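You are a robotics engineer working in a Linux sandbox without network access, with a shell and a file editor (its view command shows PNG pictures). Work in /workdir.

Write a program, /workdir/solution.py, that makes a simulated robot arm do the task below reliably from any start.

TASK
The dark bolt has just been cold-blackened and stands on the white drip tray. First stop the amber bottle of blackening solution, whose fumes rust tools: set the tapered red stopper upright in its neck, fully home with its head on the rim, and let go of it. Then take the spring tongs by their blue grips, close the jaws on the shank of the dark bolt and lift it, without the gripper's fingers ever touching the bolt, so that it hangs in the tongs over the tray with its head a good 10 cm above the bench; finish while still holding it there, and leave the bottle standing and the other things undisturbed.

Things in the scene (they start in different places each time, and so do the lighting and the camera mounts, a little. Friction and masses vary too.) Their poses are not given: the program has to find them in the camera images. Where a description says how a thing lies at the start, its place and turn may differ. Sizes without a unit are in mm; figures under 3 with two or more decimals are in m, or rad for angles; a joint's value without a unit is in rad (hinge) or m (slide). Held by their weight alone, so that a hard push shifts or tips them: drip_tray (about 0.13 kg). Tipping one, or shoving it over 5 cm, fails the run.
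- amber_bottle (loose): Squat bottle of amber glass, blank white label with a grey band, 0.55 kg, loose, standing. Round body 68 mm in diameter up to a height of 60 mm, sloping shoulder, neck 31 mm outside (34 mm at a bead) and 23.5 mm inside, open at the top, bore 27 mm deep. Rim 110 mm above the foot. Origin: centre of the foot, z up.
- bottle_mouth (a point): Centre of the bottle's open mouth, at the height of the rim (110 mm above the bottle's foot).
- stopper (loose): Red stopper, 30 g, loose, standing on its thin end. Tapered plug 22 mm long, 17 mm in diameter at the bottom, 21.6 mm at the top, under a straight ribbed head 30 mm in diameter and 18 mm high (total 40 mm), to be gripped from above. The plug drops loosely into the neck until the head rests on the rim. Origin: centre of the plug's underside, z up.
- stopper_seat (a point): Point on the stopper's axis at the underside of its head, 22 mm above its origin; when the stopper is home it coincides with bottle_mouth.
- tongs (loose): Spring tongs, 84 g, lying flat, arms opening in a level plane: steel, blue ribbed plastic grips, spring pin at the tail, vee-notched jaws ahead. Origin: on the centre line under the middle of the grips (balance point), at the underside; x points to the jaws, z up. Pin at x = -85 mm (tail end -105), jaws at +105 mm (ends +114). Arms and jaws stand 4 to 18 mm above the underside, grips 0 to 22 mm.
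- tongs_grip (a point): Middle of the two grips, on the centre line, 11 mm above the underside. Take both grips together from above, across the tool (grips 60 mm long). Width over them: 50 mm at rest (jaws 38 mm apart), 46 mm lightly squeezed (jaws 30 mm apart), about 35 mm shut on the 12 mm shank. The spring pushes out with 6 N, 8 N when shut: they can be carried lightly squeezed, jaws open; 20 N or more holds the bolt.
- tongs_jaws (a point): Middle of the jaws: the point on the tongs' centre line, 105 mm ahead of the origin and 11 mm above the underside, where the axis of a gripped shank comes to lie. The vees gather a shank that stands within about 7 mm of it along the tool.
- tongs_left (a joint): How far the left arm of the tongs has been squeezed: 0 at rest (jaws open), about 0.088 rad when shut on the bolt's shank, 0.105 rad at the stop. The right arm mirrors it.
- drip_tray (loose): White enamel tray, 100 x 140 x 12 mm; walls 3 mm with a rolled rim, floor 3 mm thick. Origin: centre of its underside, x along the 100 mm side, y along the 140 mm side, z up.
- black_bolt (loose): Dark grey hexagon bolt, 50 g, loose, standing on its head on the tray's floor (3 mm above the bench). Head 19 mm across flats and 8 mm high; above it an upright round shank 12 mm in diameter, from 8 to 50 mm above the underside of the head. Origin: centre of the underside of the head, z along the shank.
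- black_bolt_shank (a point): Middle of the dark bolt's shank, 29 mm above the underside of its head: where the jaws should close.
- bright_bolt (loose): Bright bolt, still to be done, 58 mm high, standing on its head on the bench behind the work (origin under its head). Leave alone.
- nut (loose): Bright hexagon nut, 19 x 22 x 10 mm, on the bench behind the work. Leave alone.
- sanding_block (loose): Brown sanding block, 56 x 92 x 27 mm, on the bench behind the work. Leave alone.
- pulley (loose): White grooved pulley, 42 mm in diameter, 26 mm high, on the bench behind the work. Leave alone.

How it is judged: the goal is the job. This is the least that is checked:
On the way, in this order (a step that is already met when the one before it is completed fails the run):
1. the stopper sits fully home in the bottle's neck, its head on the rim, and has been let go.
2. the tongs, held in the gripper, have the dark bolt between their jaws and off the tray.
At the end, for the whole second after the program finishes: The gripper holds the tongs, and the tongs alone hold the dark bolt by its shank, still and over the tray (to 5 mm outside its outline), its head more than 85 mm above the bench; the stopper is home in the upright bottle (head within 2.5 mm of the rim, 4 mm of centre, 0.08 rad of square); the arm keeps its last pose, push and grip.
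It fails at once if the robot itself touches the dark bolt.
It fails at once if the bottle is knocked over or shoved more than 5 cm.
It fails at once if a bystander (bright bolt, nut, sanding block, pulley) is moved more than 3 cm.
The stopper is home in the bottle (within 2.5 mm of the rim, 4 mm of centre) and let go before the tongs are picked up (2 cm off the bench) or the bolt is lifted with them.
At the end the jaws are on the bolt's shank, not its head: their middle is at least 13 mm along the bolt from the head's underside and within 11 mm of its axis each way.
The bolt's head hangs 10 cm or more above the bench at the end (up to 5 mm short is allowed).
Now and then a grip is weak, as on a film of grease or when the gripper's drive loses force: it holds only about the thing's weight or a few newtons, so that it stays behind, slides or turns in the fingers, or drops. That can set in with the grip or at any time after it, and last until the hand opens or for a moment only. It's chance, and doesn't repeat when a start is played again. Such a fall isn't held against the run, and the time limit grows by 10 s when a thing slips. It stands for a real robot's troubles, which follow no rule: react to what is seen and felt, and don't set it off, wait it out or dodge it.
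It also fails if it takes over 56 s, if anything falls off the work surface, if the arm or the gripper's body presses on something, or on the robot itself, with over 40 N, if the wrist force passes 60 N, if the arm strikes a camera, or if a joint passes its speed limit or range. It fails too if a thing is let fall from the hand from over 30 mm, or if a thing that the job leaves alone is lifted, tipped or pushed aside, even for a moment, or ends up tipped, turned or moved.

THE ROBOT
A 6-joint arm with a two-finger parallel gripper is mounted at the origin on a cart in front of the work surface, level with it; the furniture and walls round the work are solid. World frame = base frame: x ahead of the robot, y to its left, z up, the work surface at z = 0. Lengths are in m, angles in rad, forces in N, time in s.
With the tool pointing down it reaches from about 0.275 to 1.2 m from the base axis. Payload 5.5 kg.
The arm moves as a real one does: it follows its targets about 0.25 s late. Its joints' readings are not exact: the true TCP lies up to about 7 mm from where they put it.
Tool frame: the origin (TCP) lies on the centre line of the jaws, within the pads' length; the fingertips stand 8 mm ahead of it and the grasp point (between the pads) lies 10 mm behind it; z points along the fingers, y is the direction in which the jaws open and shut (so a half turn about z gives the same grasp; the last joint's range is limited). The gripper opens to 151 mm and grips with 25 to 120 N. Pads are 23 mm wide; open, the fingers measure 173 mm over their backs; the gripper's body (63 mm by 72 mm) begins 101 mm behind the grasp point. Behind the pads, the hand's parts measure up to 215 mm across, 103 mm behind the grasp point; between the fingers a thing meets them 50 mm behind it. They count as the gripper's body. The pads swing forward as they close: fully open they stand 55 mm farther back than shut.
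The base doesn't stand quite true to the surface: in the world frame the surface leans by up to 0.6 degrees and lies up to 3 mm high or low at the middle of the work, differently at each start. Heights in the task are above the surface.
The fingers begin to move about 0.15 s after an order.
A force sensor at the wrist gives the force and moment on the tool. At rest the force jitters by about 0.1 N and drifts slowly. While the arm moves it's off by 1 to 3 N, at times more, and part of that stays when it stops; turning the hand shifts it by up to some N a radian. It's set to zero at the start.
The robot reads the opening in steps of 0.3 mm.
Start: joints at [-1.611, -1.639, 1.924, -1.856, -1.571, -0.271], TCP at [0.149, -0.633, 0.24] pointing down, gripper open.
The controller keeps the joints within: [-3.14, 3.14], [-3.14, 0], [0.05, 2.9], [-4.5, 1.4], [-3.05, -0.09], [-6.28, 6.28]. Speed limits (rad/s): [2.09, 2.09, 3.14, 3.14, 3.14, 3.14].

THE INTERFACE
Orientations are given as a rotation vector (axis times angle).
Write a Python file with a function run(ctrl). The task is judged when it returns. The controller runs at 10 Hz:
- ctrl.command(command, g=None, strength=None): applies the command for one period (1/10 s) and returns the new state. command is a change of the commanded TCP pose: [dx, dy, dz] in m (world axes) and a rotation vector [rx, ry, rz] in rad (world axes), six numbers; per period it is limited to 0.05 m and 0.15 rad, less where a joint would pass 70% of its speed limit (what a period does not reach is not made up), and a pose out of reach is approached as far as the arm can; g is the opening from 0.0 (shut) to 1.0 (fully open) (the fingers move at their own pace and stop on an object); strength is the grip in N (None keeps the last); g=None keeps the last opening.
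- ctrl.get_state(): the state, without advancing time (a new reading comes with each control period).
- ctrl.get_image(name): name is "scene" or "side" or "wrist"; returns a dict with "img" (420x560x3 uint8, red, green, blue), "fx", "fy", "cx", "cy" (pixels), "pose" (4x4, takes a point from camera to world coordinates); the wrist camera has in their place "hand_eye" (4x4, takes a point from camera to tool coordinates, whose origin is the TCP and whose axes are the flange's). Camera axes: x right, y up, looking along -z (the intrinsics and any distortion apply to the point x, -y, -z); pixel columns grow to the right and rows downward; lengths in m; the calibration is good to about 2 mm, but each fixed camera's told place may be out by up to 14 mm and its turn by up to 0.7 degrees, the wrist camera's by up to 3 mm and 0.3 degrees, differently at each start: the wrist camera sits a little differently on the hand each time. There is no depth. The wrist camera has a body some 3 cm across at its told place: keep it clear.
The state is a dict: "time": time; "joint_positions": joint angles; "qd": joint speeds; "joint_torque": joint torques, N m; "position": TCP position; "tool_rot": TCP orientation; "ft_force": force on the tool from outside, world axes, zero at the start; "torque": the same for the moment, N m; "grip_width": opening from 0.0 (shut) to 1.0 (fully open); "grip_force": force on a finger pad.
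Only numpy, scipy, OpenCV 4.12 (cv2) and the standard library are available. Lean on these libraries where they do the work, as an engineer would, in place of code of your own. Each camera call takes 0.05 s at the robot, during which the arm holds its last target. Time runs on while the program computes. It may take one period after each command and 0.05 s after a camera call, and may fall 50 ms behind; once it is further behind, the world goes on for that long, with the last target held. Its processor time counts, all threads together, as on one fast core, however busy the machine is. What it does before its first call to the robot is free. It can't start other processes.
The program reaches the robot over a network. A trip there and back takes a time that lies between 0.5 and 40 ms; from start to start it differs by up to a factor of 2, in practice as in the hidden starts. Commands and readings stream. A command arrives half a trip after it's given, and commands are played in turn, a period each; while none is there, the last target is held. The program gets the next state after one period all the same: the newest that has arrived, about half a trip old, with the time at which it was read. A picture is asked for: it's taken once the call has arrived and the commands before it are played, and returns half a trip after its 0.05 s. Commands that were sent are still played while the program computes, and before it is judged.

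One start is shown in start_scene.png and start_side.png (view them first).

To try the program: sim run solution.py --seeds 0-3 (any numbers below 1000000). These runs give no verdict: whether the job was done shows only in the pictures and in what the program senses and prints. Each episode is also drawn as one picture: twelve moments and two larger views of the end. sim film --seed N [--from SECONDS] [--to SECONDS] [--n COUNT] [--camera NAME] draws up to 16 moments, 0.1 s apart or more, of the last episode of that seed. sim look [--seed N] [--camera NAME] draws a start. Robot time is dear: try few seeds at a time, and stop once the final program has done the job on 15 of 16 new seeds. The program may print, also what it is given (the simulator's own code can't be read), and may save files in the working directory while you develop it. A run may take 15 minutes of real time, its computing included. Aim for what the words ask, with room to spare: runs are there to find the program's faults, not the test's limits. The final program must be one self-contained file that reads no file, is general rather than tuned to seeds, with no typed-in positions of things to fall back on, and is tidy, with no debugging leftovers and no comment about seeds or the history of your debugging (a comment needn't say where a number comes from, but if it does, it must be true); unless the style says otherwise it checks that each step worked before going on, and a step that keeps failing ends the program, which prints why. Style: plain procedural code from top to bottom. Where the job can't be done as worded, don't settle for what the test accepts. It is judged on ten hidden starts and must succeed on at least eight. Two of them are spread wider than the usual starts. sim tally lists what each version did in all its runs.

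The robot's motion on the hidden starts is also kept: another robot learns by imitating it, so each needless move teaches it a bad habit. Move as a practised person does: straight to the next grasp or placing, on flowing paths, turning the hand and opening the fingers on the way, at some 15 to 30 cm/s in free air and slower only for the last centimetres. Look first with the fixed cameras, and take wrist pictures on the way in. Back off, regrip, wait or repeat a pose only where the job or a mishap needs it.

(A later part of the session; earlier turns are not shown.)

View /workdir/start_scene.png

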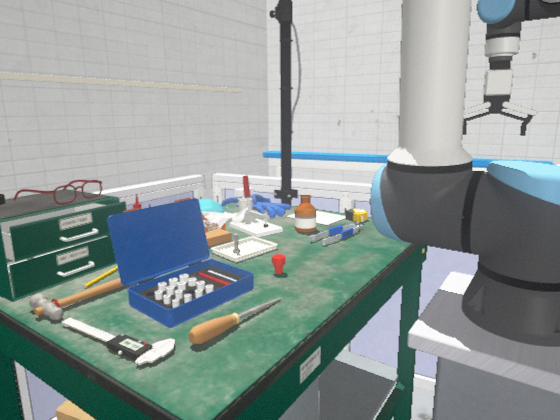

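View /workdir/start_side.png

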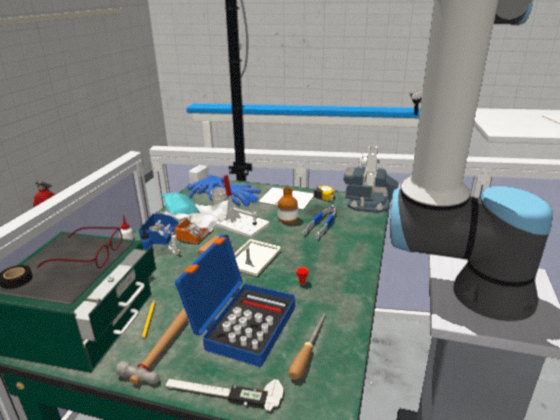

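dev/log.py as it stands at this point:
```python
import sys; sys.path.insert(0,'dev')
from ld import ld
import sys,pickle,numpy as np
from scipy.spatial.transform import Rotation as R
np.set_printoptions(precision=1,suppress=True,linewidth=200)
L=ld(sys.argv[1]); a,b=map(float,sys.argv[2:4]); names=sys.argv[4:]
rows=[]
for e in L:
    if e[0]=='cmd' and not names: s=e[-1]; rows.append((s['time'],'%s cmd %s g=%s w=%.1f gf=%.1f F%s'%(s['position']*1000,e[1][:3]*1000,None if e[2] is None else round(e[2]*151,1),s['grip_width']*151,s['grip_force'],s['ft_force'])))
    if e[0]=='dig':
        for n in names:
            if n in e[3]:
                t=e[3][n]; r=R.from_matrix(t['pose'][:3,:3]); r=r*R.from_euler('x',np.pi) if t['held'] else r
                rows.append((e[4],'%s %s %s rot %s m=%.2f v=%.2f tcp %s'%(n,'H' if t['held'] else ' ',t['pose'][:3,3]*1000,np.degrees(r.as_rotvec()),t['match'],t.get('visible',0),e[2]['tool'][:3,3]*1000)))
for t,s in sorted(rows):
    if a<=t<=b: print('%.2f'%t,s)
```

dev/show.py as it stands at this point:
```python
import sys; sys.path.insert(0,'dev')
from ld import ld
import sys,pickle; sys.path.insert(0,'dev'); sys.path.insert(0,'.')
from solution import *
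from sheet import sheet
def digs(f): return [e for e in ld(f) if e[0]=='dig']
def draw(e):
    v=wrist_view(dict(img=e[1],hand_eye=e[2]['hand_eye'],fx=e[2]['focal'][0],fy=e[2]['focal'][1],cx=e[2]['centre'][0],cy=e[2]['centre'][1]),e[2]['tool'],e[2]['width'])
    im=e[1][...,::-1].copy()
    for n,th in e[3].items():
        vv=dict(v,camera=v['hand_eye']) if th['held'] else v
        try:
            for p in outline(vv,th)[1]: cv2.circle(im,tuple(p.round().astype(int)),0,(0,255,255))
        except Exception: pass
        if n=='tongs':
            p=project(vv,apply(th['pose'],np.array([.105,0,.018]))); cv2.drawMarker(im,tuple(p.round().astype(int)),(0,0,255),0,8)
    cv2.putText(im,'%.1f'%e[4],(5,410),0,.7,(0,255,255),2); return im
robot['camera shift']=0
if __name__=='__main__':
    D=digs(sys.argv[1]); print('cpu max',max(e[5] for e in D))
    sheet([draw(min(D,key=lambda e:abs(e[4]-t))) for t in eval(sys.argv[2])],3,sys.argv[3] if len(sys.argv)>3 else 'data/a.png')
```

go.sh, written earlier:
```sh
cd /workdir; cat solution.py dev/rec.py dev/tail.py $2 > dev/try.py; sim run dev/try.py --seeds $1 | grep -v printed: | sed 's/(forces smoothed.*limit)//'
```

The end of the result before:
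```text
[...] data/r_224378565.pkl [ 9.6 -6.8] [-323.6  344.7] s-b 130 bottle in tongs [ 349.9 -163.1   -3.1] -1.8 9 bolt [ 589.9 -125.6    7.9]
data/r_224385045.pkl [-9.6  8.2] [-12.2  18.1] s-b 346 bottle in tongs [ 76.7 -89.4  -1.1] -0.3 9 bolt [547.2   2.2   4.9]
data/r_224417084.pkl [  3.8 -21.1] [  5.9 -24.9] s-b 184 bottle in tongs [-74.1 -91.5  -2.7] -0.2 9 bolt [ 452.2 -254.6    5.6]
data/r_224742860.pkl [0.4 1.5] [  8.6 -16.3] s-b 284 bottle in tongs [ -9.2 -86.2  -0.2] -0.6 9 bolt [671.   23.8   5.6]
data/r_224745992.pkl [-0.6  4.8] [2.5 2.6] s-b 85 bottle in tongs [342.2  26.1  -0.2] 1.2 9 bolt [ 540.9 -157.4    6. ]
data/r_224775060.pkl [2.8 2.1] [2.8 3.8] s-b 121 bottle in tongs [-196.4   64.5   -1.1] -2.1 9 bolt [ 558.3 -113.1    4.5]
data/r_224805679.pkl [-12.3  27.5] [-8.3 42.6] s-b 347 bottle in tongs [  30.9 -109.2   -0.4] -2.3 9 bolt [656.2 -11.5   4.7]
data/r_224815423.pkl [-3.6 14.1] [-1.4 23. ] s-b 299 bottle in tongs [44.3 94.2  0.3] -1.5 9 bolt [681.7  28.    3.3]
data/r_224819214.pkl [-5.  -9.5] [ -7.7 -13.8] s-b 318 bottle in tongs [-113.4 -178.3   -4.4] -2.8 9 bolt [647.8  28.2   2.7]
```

```bash
cd /workdir; cat > dev/inj_stopper.py <<'E'

_cmd=Rec.command; _F={'n':0}
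def _c(s,cmd,g=None,strength=None):
    if _F['n']==0 and things.get('stopper',{}).get('held') and robot['state']['position'][2]>0.10: _F['n']=1; g=0.25; print('INJECT')
    elif 0<_F['n']<3:
        _F['n']+=1
        if _F['n']==3: g=0.0
    return _cmd(s,cmd,g,strength)
Rec.command=_c
E
bash dev/go.sh 10-12 dev/inj_stopper.py
```

```text
seed 10: stopped at 11.64 s: the force at the wrist passed 60 N (11.64 s, 0.14 s of it while the program computed)
  peaks : {'wrist_N': 64.37, 'joint_speed': 0.36}
       5.4 pick_stopper True w=28.2 gf=24.8 F[-3.4 -0.1 10.6] p[441.3 105.7  34.8] yaw -0.82 stopH[-0.   0.  31.6] m0.88 bott[519.3  72.3   5.9] m1.00
    INJECT
      6.8 s: the stopper slipped out of the fingers
       8.2 refind_stopper None w=60.1 gf=0.0 F[-0.4  0.2  0.3] p[467.1 114.7 163.3] yaw -0.02 bott[518.4  71.    5.9] m1.00 stop[479.5 103.7  19.8] m0.91
      8.2 s: the stopper lies on its side
    saved /workdir/data/r_225039566.pkl
seed 11: ran (62.56 s, 0.82 s of it while the program computed)
  peaks : {'wrist_N': 32.01, 'joint_speed': 0.41}
       5.4 pick_stopper True w=28.2 gf=24.6 F[-3.4  0.2 11.3] p[440.6  79.2  31.1] yaw -1.34 stopH[-0.2  0.  32.4] m1.00 bott[560.6  63.   -1.5] m0.94
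    INJECT
       9.0 set_down True w=50.0 gf=0.0 F[-0.4 -0.5 -0. ] p[559.7  63.  119. ] yaw -1.62 bott[559.7  63.2  -0. ] m1.00
      9.1 s: the stopper is not home
       11.5 refind_stopper None w=60.1 gf=0.0 F[ 0.2 -0.3 -0.2] p[393.4 103.6 160.2] yaw -1.62 bott[561.6  62.6   0. ] m0.97 stop[407.6  70.9  14.4] m1.00
     11.5 s: the stopper lies on its side
       19.2 set_down True w=52.0 gf=0.0 F[-0.1  0.   0.5] p[438.2  80.4  16.1] yaw -1.05 bott[ 5.62e+02  6.25e+01 -2.00e-01] m1.00
       21.4 refind_stopper None w=60.1 gf=0.0 F[ 0.2 -0.4  0.2] p[430.6  93.2 164. ] yaw -1.05 bott[5.607e+02 6.200e+01 4.000e-01] m1.00 stop[453.3  53.7  13.9] m1.00
     21.4 s: the stopper lies on its side
       27.4 set_down True w=52.0 gf=0.0 F[0.3 0.1 0.2] p[438.2  80.4   7.4] yaw -1.05 bott[5.621e+02 6.240e+01 3.000e-01] m1.00
       29.7 refind_stopper None w=60.1 gf=0.0 F[ 0.  -0.4  0.3] p[433.2  89.3 161.7] yaw -1.05 bott[560.6  62.    0.6] m1.00 stop[457.2  48.3  13.7] m0.90
     29.7 s: the stopper lies on its side
       36.5 refind_stopper None w=60.1 gf=0.0 F[ 0.  -0.3  0. ] p[433.9  88.3 163.7] yaw -1.04 bott[561.4  62.3  -1.7] m1.00 stop[456.3  48.1  13.8] m0.92
     36.5 s: the stopper lies on its side
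       47.5 set_down True w=52.0 gf=0.0 F[-0.5  0.4  0.5] p[438.2  80.4  32.5] yaw 1.83 bott[567.9  54.7   0.8] m0.74
       50.1 refind_stopper None w=60.1 gf=0.0 F[-0.   0.1  0.2] p[438.5  73.3 161.7] yaw 1.83 bott[564.8  57.1   0.8] m0.85 stop[438.3  80.6  14.2] m0.94
     50.1 s: the stopper lies on its side
       58.8 set_down True w=52.0 gf=0.0 F[ 0.5 -0.4  0.4] p[438.2  80.4  16.2] yaw -1.31 bott[ 5.631e+02  6.260e+01 -1.000e-01] m1.00
       60.9 refind_stopper None w=60.1 gf=0.0 F[-0.1 -0.1  0.4] p[434.1  94.2 163.6] yaw -1.31 bott[5.615e+02 6.240e+01 2.000e-01] m1.00 stop[446.4  50.8  13.6] m0.89
     60.9 s: giving up: the stopper keeps getting away
    saved /workdir/data/r_225252617.pkl
seed 12: stopped at 56.00 s: out of time (56.0 s, 0.58 s of it while the program computed)
  peaks : {'wrist_N': 32.76, 'joint_speed': 0.47}
       5.1 pick_stopper True w=28.2 gf=24.6 F[-3.2  1.1  9. ] p[541.3  -6.8  35.5] yaw -1.34 stopH[-0.2  0.  32. ] m0.95 bolt[670.5  23.7   5.6] m1.00
    INJECT
      6.4 s: the stopper slipped out of the fingers
       8.3 refind_stopper None w=60.1 gf=0.0 F[-0.6 -0.1 -0.2] p[ 567.  -131.1  160.3] yaw -0.64 tong[ 446.4 -194.9    4.9] m0.96 bott[ 467.8 -281.2    4.7] m1.00 bolt[669.2  24.3   5.6] m1.00 stop[ 591.8 -145.5   43.8] m1.00
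      8.3 s: the stopper lies on its head
       18.1 set_down True w=52.0 gf=0.0 F[-0.8 -0.1  0.1] p[540.4  -8.3  17. ] yaw -1.31 bolt[669.5  24.2   6. ] m0.93
       21.0 refind_stopper None w=60.1 gf=0.0 F[-0.4  0.2  0.1] p[534.8  24.7 162.2] yaw -1.31 bolt[669.5  22.3   6.1] m1.00 stop[547.  -19.1  17.5] m0.85
     21.0 s: the stopper lies on its side
       30.6 set_down True w=52.0 gf=0.0 F[-0.7 -0.2 -0.2] p[540.4  -8.3  34.2] yaw -1.31 bolt[669.2  23.2   6.8] m0.96
       33.1 refind_stopper None w=60.1 gf=0.0 F[-1.  -0.5  0.2] p[538.8  -3.8 161.7] yaw -1.31 bolt[669.5  22.6   6.1] m1.00 stop[544.  -11.4  19.3] m0.91
     33.1 s: the stopper lies on its side
       46.4 set_down True w=52.0 gf=0.0 F[-0.7  0.   0.3] p[540.4  -8.3  35.1] yaw -1.31 bolt[669.3  23.3   6.6] m0.97
       48.9 refind_stopper None w=60.1 gf=0.0 F[-1.   0.5  0.3] p[539.3  -0.6 161.9] yaw -1.31 bolt[669.4  22.5   6.3] m1.00 stop[543.2  -7.9  19.4] m0.91
     48.9 s: the stopper lies on its side
    saved /workdir/data/r_225177230.pkl
seed 10 drawn, picture: /workdir/pics/film_20_10.png
seed 11 drawn, picture: /workdir/pics/film_20_11.png
seed 12 drawn, picture: /workdir/pics/film_20_12.png
3 run
```

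```bash
cd /workdir; python3 dev/log.py data/r_225039566.pkl 10.3 12; python3 dev/show.py data/r_225039566.pkl "[8.2,10.5,11.5]" data/b1.png;  python3 dev/show.py data/r_225252617.pkl "[7.5,11.5,14.5,21.4,23,29.7]" data/b2.png; python3 dev/show.py data/r_225177230.pkl "[21,25.2,26,28.5,29.5,31,32,33.1,48.9]" data/b.png; python3 -c "
import cv2,numpy as np; cv2.imwrite('data/a.png',np.vstack([cv2.imread('data/b1.png'),cv2.imread('data/b2.png')]))"; python3 dev/log.py data/r_225252617.pkl 5.8 7.2; python3 dev/log.py data/r_225177230.pkl 24.5 31
```

View /workdir/data/a.png

View /workdir/data/b.png

```text
10.32 [486.5 122.8 161.1] cmd [ 1.8  0.6 -0.1] g=52.0 w=52.0 gf=0.0 F[-1.  -0.6  0.2]
10.48 [488.7 123.6 160.9] cmd [ 1.7  0.6 -0.1] g=52.0 w=52.0 gf=0.0 F[ 0.5 -1.  -0.5]
10.58 [490.  124.  160.8] cmd [ 1.7  0.4 -0.1] g=52.0 w=52.0 gf=0.0 F[-0.1 -0.2 -0.6]
10.75 [492.2 124.7 160.6] cmd [ 1.7  0.5 -0.1] g=52.0 w=52.0 gf=0.0 F[-0.9 -1.3  1.8]
10.85 [493.4 125.1 160.5] cmd [ 1.7  0.3 -0.1] g=52.0 w=52.0 gf=0.0 F[-1.2 -0.2 -0.3]
11.02 [495.6 125.7 160.3] cmd [ 1.7  0.5 -5.8] g=52.0 w=52.0 gf=0.0 F[-0.   0.6 -1.1]
11.12 [497.1 125.9 158.4] cmd [  1.1   0.1 -30.3] g=52.0 w=52.0 gf=0.0 F[-0.1 -0.3  2.5]
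11.28 [499.2 126.4 140.7] cmd [  0.1  -0.1 -30.9] g=52.0 w=52.0 gf=0.0 F[-0.3 -0.7  0.8]
11.38 [500.4 126.4 124.7] cmd [ -0.   -0.1 -21. ] g=52.0 w=52.0 gf=0.0 F[-0.3 -0.3  0.8]
11.55 [500.5 126.5  93.3] cmd [ -0.   -0.  -17.7] g=None w=52.0 gf=0.0 F[-0.5  1.6 -0.5]
cpu max 0.031667198999999924
cpu max 0.04296363399999992
cpu max 0.03866567899999929
5.83 [440.3  79.3  48.1] cmd [ 0.  -0.  30.4] g=None w=27.9 gf=25.1 F[ 0.1 -1.2 -1.7]
5.93 [440.5  79.3  62.2] cmd [ 7.5 -1.  36.8] g=None w=27.9 gf=25.1 F[ 0.5  0.2 -1.5]
6.10 [445.6  78.5  99.1] cmd [20.6 -2.8 31.2] g=None w=27.9 gf=25.1 F[-1.6 -0.5  1. ]
6.20 [452.7  77.6 121.1] cmd [31.5 -4.2 19.9] g=None w=27.9 gf=25.1 F[-2.1  0.5 -0.2]
6.38 [480.2  73.8 157.8] cmd [31.6 -4.3  4.9] g=37.8 w=27.9 gf=25.1 F[-2.4 -1.1  1. ]
6.47 [498.1  71.4 170.1] cmd [20.4 -2.9 -9.1] g=None w=31.8 gf=0.0 F[-2.7  1.1  0.2]
6.64 [530.  67. 176.] cmd [  8.1  -1.2 -12.5] g=0.0 w=37.7 gf=0.0 F[0.1 0.9 1.6]
6.74 [543.1  65.2 172.8] cmd [ 1.3 -0.3 -9.5] g=None w=34.1 gf=0.0 F[1.7 0.8 1.4]
6.91 [555.1  63.5 161.7] cmd [0. 0. 0.] g=None w=7.5 gf=0.0 F[ 1.6 -1.1  0.4]
7.01 [558.2  63.1 157.4] cmd [ -0.8   0.1 -10.1] g=None w=0.0 gf=0.0 F[-0.2 -0.1  0.8]
7.17 [560.   62.9 149.4] cmd [-0.6  0.1 -7.6] g=None w=-0.0 gf=0.0 F[-1.  -0.2  0.6]
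24.52 [539.2  13.   16.5] cmd [0. 0. 0.] g=0.0 w=36.3 gf=0.1 F[-0.4  0.1  0.4]
24.62 [539.6  13.   16.7] cmd [0. 0. 0.] g=None w=28.2 gf=26.8 F[0.8 3.2 5.3]
24.73 [539.7  13.1  16.7] cmd [0. 0. 0.] g=None w=28.2 gf=26.9 F[0.2 2.7 4.8]
24.82 [539.6  13.   16.8] cmd [-0.   0.  10.1] g=None w=28.2 gf=26.0 F[0.8 2.4 2.2]
24.99 [539.2  13.   21.4] cmd [ 0.   0.  20.3] g=None w=28.2 gf=25.4 F[-0.2  0.3 -1.8]
25.09 [539.1  12.9  29.2] cmd [ 0.   0.  30.4] g=None w=28.2 gf=25.4 F[-1.9 -0.3 -1.1]
25.26 [539.9  13.1  55.4] cmd [ 0.   0.  32.5] g=None w=28.2 gf=25.4 F[-0.6  1.  -1.4]
25.36 [540.   13.2  74.3] cmd [ 0.  -0.1 32.5] g=None w=28.2 gf=25.4 F[ 0.8 -1.4 -2.1]
25.52 [540.8  13.3 113.3] cmd [ 0.  -0.8 25.2] g=None w=28.2 gf=25.3 F[-1.8  0.8  1.3]
25.62 [540.7  13.  133.3] cmd [ 0.1 -1.   2.7] g=None w=28.2 gf=25.3 F[0.  0.5 1. ]
25.79 [540.5  11.7 156.9] cmd [ 0.1 -1.   0. ] g=None w=28.2 gf=25.3 F[-0.6  1.5  0.9]
25.89 [539.8  10.8 163. ] cmd [ 0.1 -1.   0. ] g=None w=28.2 gf=25.3 F[-1.5  1.6 -0.4]
26.05 [539.3   9.3 167.1] cmd [ 0.1 -1.   0. ] g=None w=28.2 gf=25.3 F[-1.   1.  -0.1]
26.15 [539.    8.6 167.8] cmd [ 0.1 -1.   0. ] g=None w=28.2 gf=25.3 F[0.6 0.1 0.4]
26.32 [539.    7.3 168.5] cmd [ 0.1 -1.   0. ] g=None w=28.2 gf=25.3 F[-0.5  1.1  0.2]
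26.42 [538.9   6.7 168.5] cmd [ 0.1 -1.   0. ] g=None w=28.2 gf=25.3 F[-1.   0.9 -1.2]
26.58 [539.1   5.5 168.6] cmd [ 0.1 -1.   0. ] g=None w=28.2 gf=25.3 F[-0.4  0.1  0.7]
26.68 [539.    4.9 168.6] cmd [ 0.1 -1.   0. ] g=None w=28.2 gf=25.3 F[-0.8  0.9  0.4]
26.85 [539.1   3.7 168.6] cmd [ 0.1 -1.   0. ] g=None w=28.2 gf=25.3 F[-0.2 -0.   0.5]
26.95 [539.1   3.2 168.6] cmd [ 0.1 -1.   0. ] g=None w=28.2 gf=25.3 F[-0.2  0.6  0.5]
27.12 [539.2   2.  168.6] cmd [ 0.1 -1.   0. ] g=None w=28.2 gf=25.3 F[-0.2  0.8  0.1]
27.22 [539.2   1.4 168.7] cmd [ 0.1 -1.   0. ] g=None w=28.2 gf=25.3 F[-1.1  0.7  0.7]
27.38 [539.2   0.2 168.6] cmd [ 0.1 -1.   0. ] g=None w=28.2 gf=25.3 F[-0.3  0.1 -0.1]
27.48 [539.2  -0.3 168.7] cmd [ 0.1 -1.   0. ] g=None w=28.2 gf=25.3 F[-0.7  1.   0.1]
27.64 [539.3  -1.6 168.7] cmd [ 0.1 -1.   0. ] g=None w=28.2 gf=25.3 F[-1.1  0.1 -1.1]
27.74 [539.3  -2.2 168.8] cmd [ 0.1 -1.   0. ] g=None w=28.2 gf=25.3 F[-1.4  0.5 -0.3]
27.91 [539.4  -3.4 168.8] cmd [ 0.1 -1.   0. ] g=None w=28.2 gf=25.3 F[-1.8 -0.6  0.3]
28.01 [539.5  -4.  169. ] cmd [ 0.1 -1.   0. ] g=None w=28.2 gf=25.3 F[-0.7  0.4 -0. ]
28.17 [539.5  -5.2 168.9] cmd [ 0.1 -1.  -3.4] g=None w=28.2 gf=25.3 F[-0.7  0.1  0.2]
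28.27 [539.7  -6.  167.9] cmd [  0.   -0.7 -26.7] g=None w=28.2 gf=25.3 F[-0.6  0.2  2.3]
28.43 [540.2  -7.5 153.3] cmd [  0.   -0.1 -32.3] g=None w=28.2 gf=25.3 F[-0.  -0.3  1.8]
28.53 [540.9  -8.4 138.3] cmd [  0.    0.  -21.8] g=None w=28.2 gf=25.4 F[-1.3 -0.9  0.8]
28.70 [540.7  -8.6 107.3] cmd [  0.    0.  -14.7] g=None w=28.2 gf=25.3 F[-1.4  1.4 -1.9]
28.80 [540.8  -8.6  92.7] cmd [  0.    0.  -12.2] g=None w=28.2 gf=25.3 F[-0.3 -0.2  1.2]
28.97 [540.5  -8.5  72.1] cmd [ 0.   0.  -8.2] g=None w=28.2 gf=25.3 F[-0.2  0.2 -0.2]
29.07 [540.5  -8.4  63.3] cmd [ 0.   0.  -5.6] g=None w=28.2 gf=25.3 F[ 0.  -0.2 -0. ]
29.23 [540.4  -8.3  52. ] cmd [ 0.   0.  -3.8] g=None w=28.2 gf=25.3 F[-1.2  0.3 -0.5]
29.33 [540.4  -8.3  47.5] cmd [ 0.   0.  -2.5] g=None w=28.2 gf=25.3 F[-0.5  0.3 -0.4]
29.49 [540.3  -8.3  42.2] cmd [ 0.   0.  -1.3] g=None w=28.2 gf=25.3 F[-1.1  0.  -0.2]
29.59 [540.3  -8.3  40.1] cmd [ 0.  0. -1.] g=None w=28.2 gf=25.3 F[-0.6  0.5 -0.2]
29.69 [540.3  -8.3  38.6] cmd [ 0.  0. -1.] g=None w=28.2 gf=25.3 F[-0.6  0.3 -0.5]
29.79 [540.4  -8.3  37.3] cmd [ 0.  0. -1.] g=None w=28.2 gf=25.3 F[-0.3 -0.1 -0.3]
29.89 [540.4  -8.3  36.2] cmd [ 0.  0. -1.] g=None w=28.2 gf=25.3 F[-0.7  0.1 -0.1]
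29.99 [540.4  -8.3  35.1] cmd [ 0.  0. -1.] g=None w=28.2 gf=25.4 F[-0.2 -0.1 -0. ]
30.09 [540.5  -8.3  34.4] cmd [ 0.  0. -1.] g=None w=28.2 gf=26.8 F[-3.7 -1.5 17.6]
30.19 [540.7  -8.4  34. ] cmd [0.  0.  2.9] g=52.0 w=28.2 gf=28.1 F[-7.3 -3.  33.2]
30.29 [540.8  -8.5  33.8] cmd [0. 0. 0.] g=None w=31.8 gf=0.0 F[ 0.2 -0.  -0.5]
30.39 [540.4  -8.3  33.7] cmd [0. 0. 0.] g=None w=47.8 gf=0.0 F[-0.7 -0.1 -0. ]
30.49 [540.4  -8.3  34. ] cmd [0. 0. 0.] g=None w=52.0 gf=0.0 F[-0.7  0.1  0.1]
30.59 [540.4  -8.3  34.2] cmd [0. 0. 0.] g=None w=52.0 gf=0.0 F[-0.7 -0.2 -0.2]
30.76 [540.3  -8.2  34.5] cmd [ 0.   0.  10.1] g=None w=52.0 gf=0.0 F[-0.7  0.2 -0.5]
30.86 [540.2  -8.2  37.3] cmd [ 0.   0.  20.3] g=None w=52.0 gf=0.0 F[ 0.1  1.3 -1.7]
```

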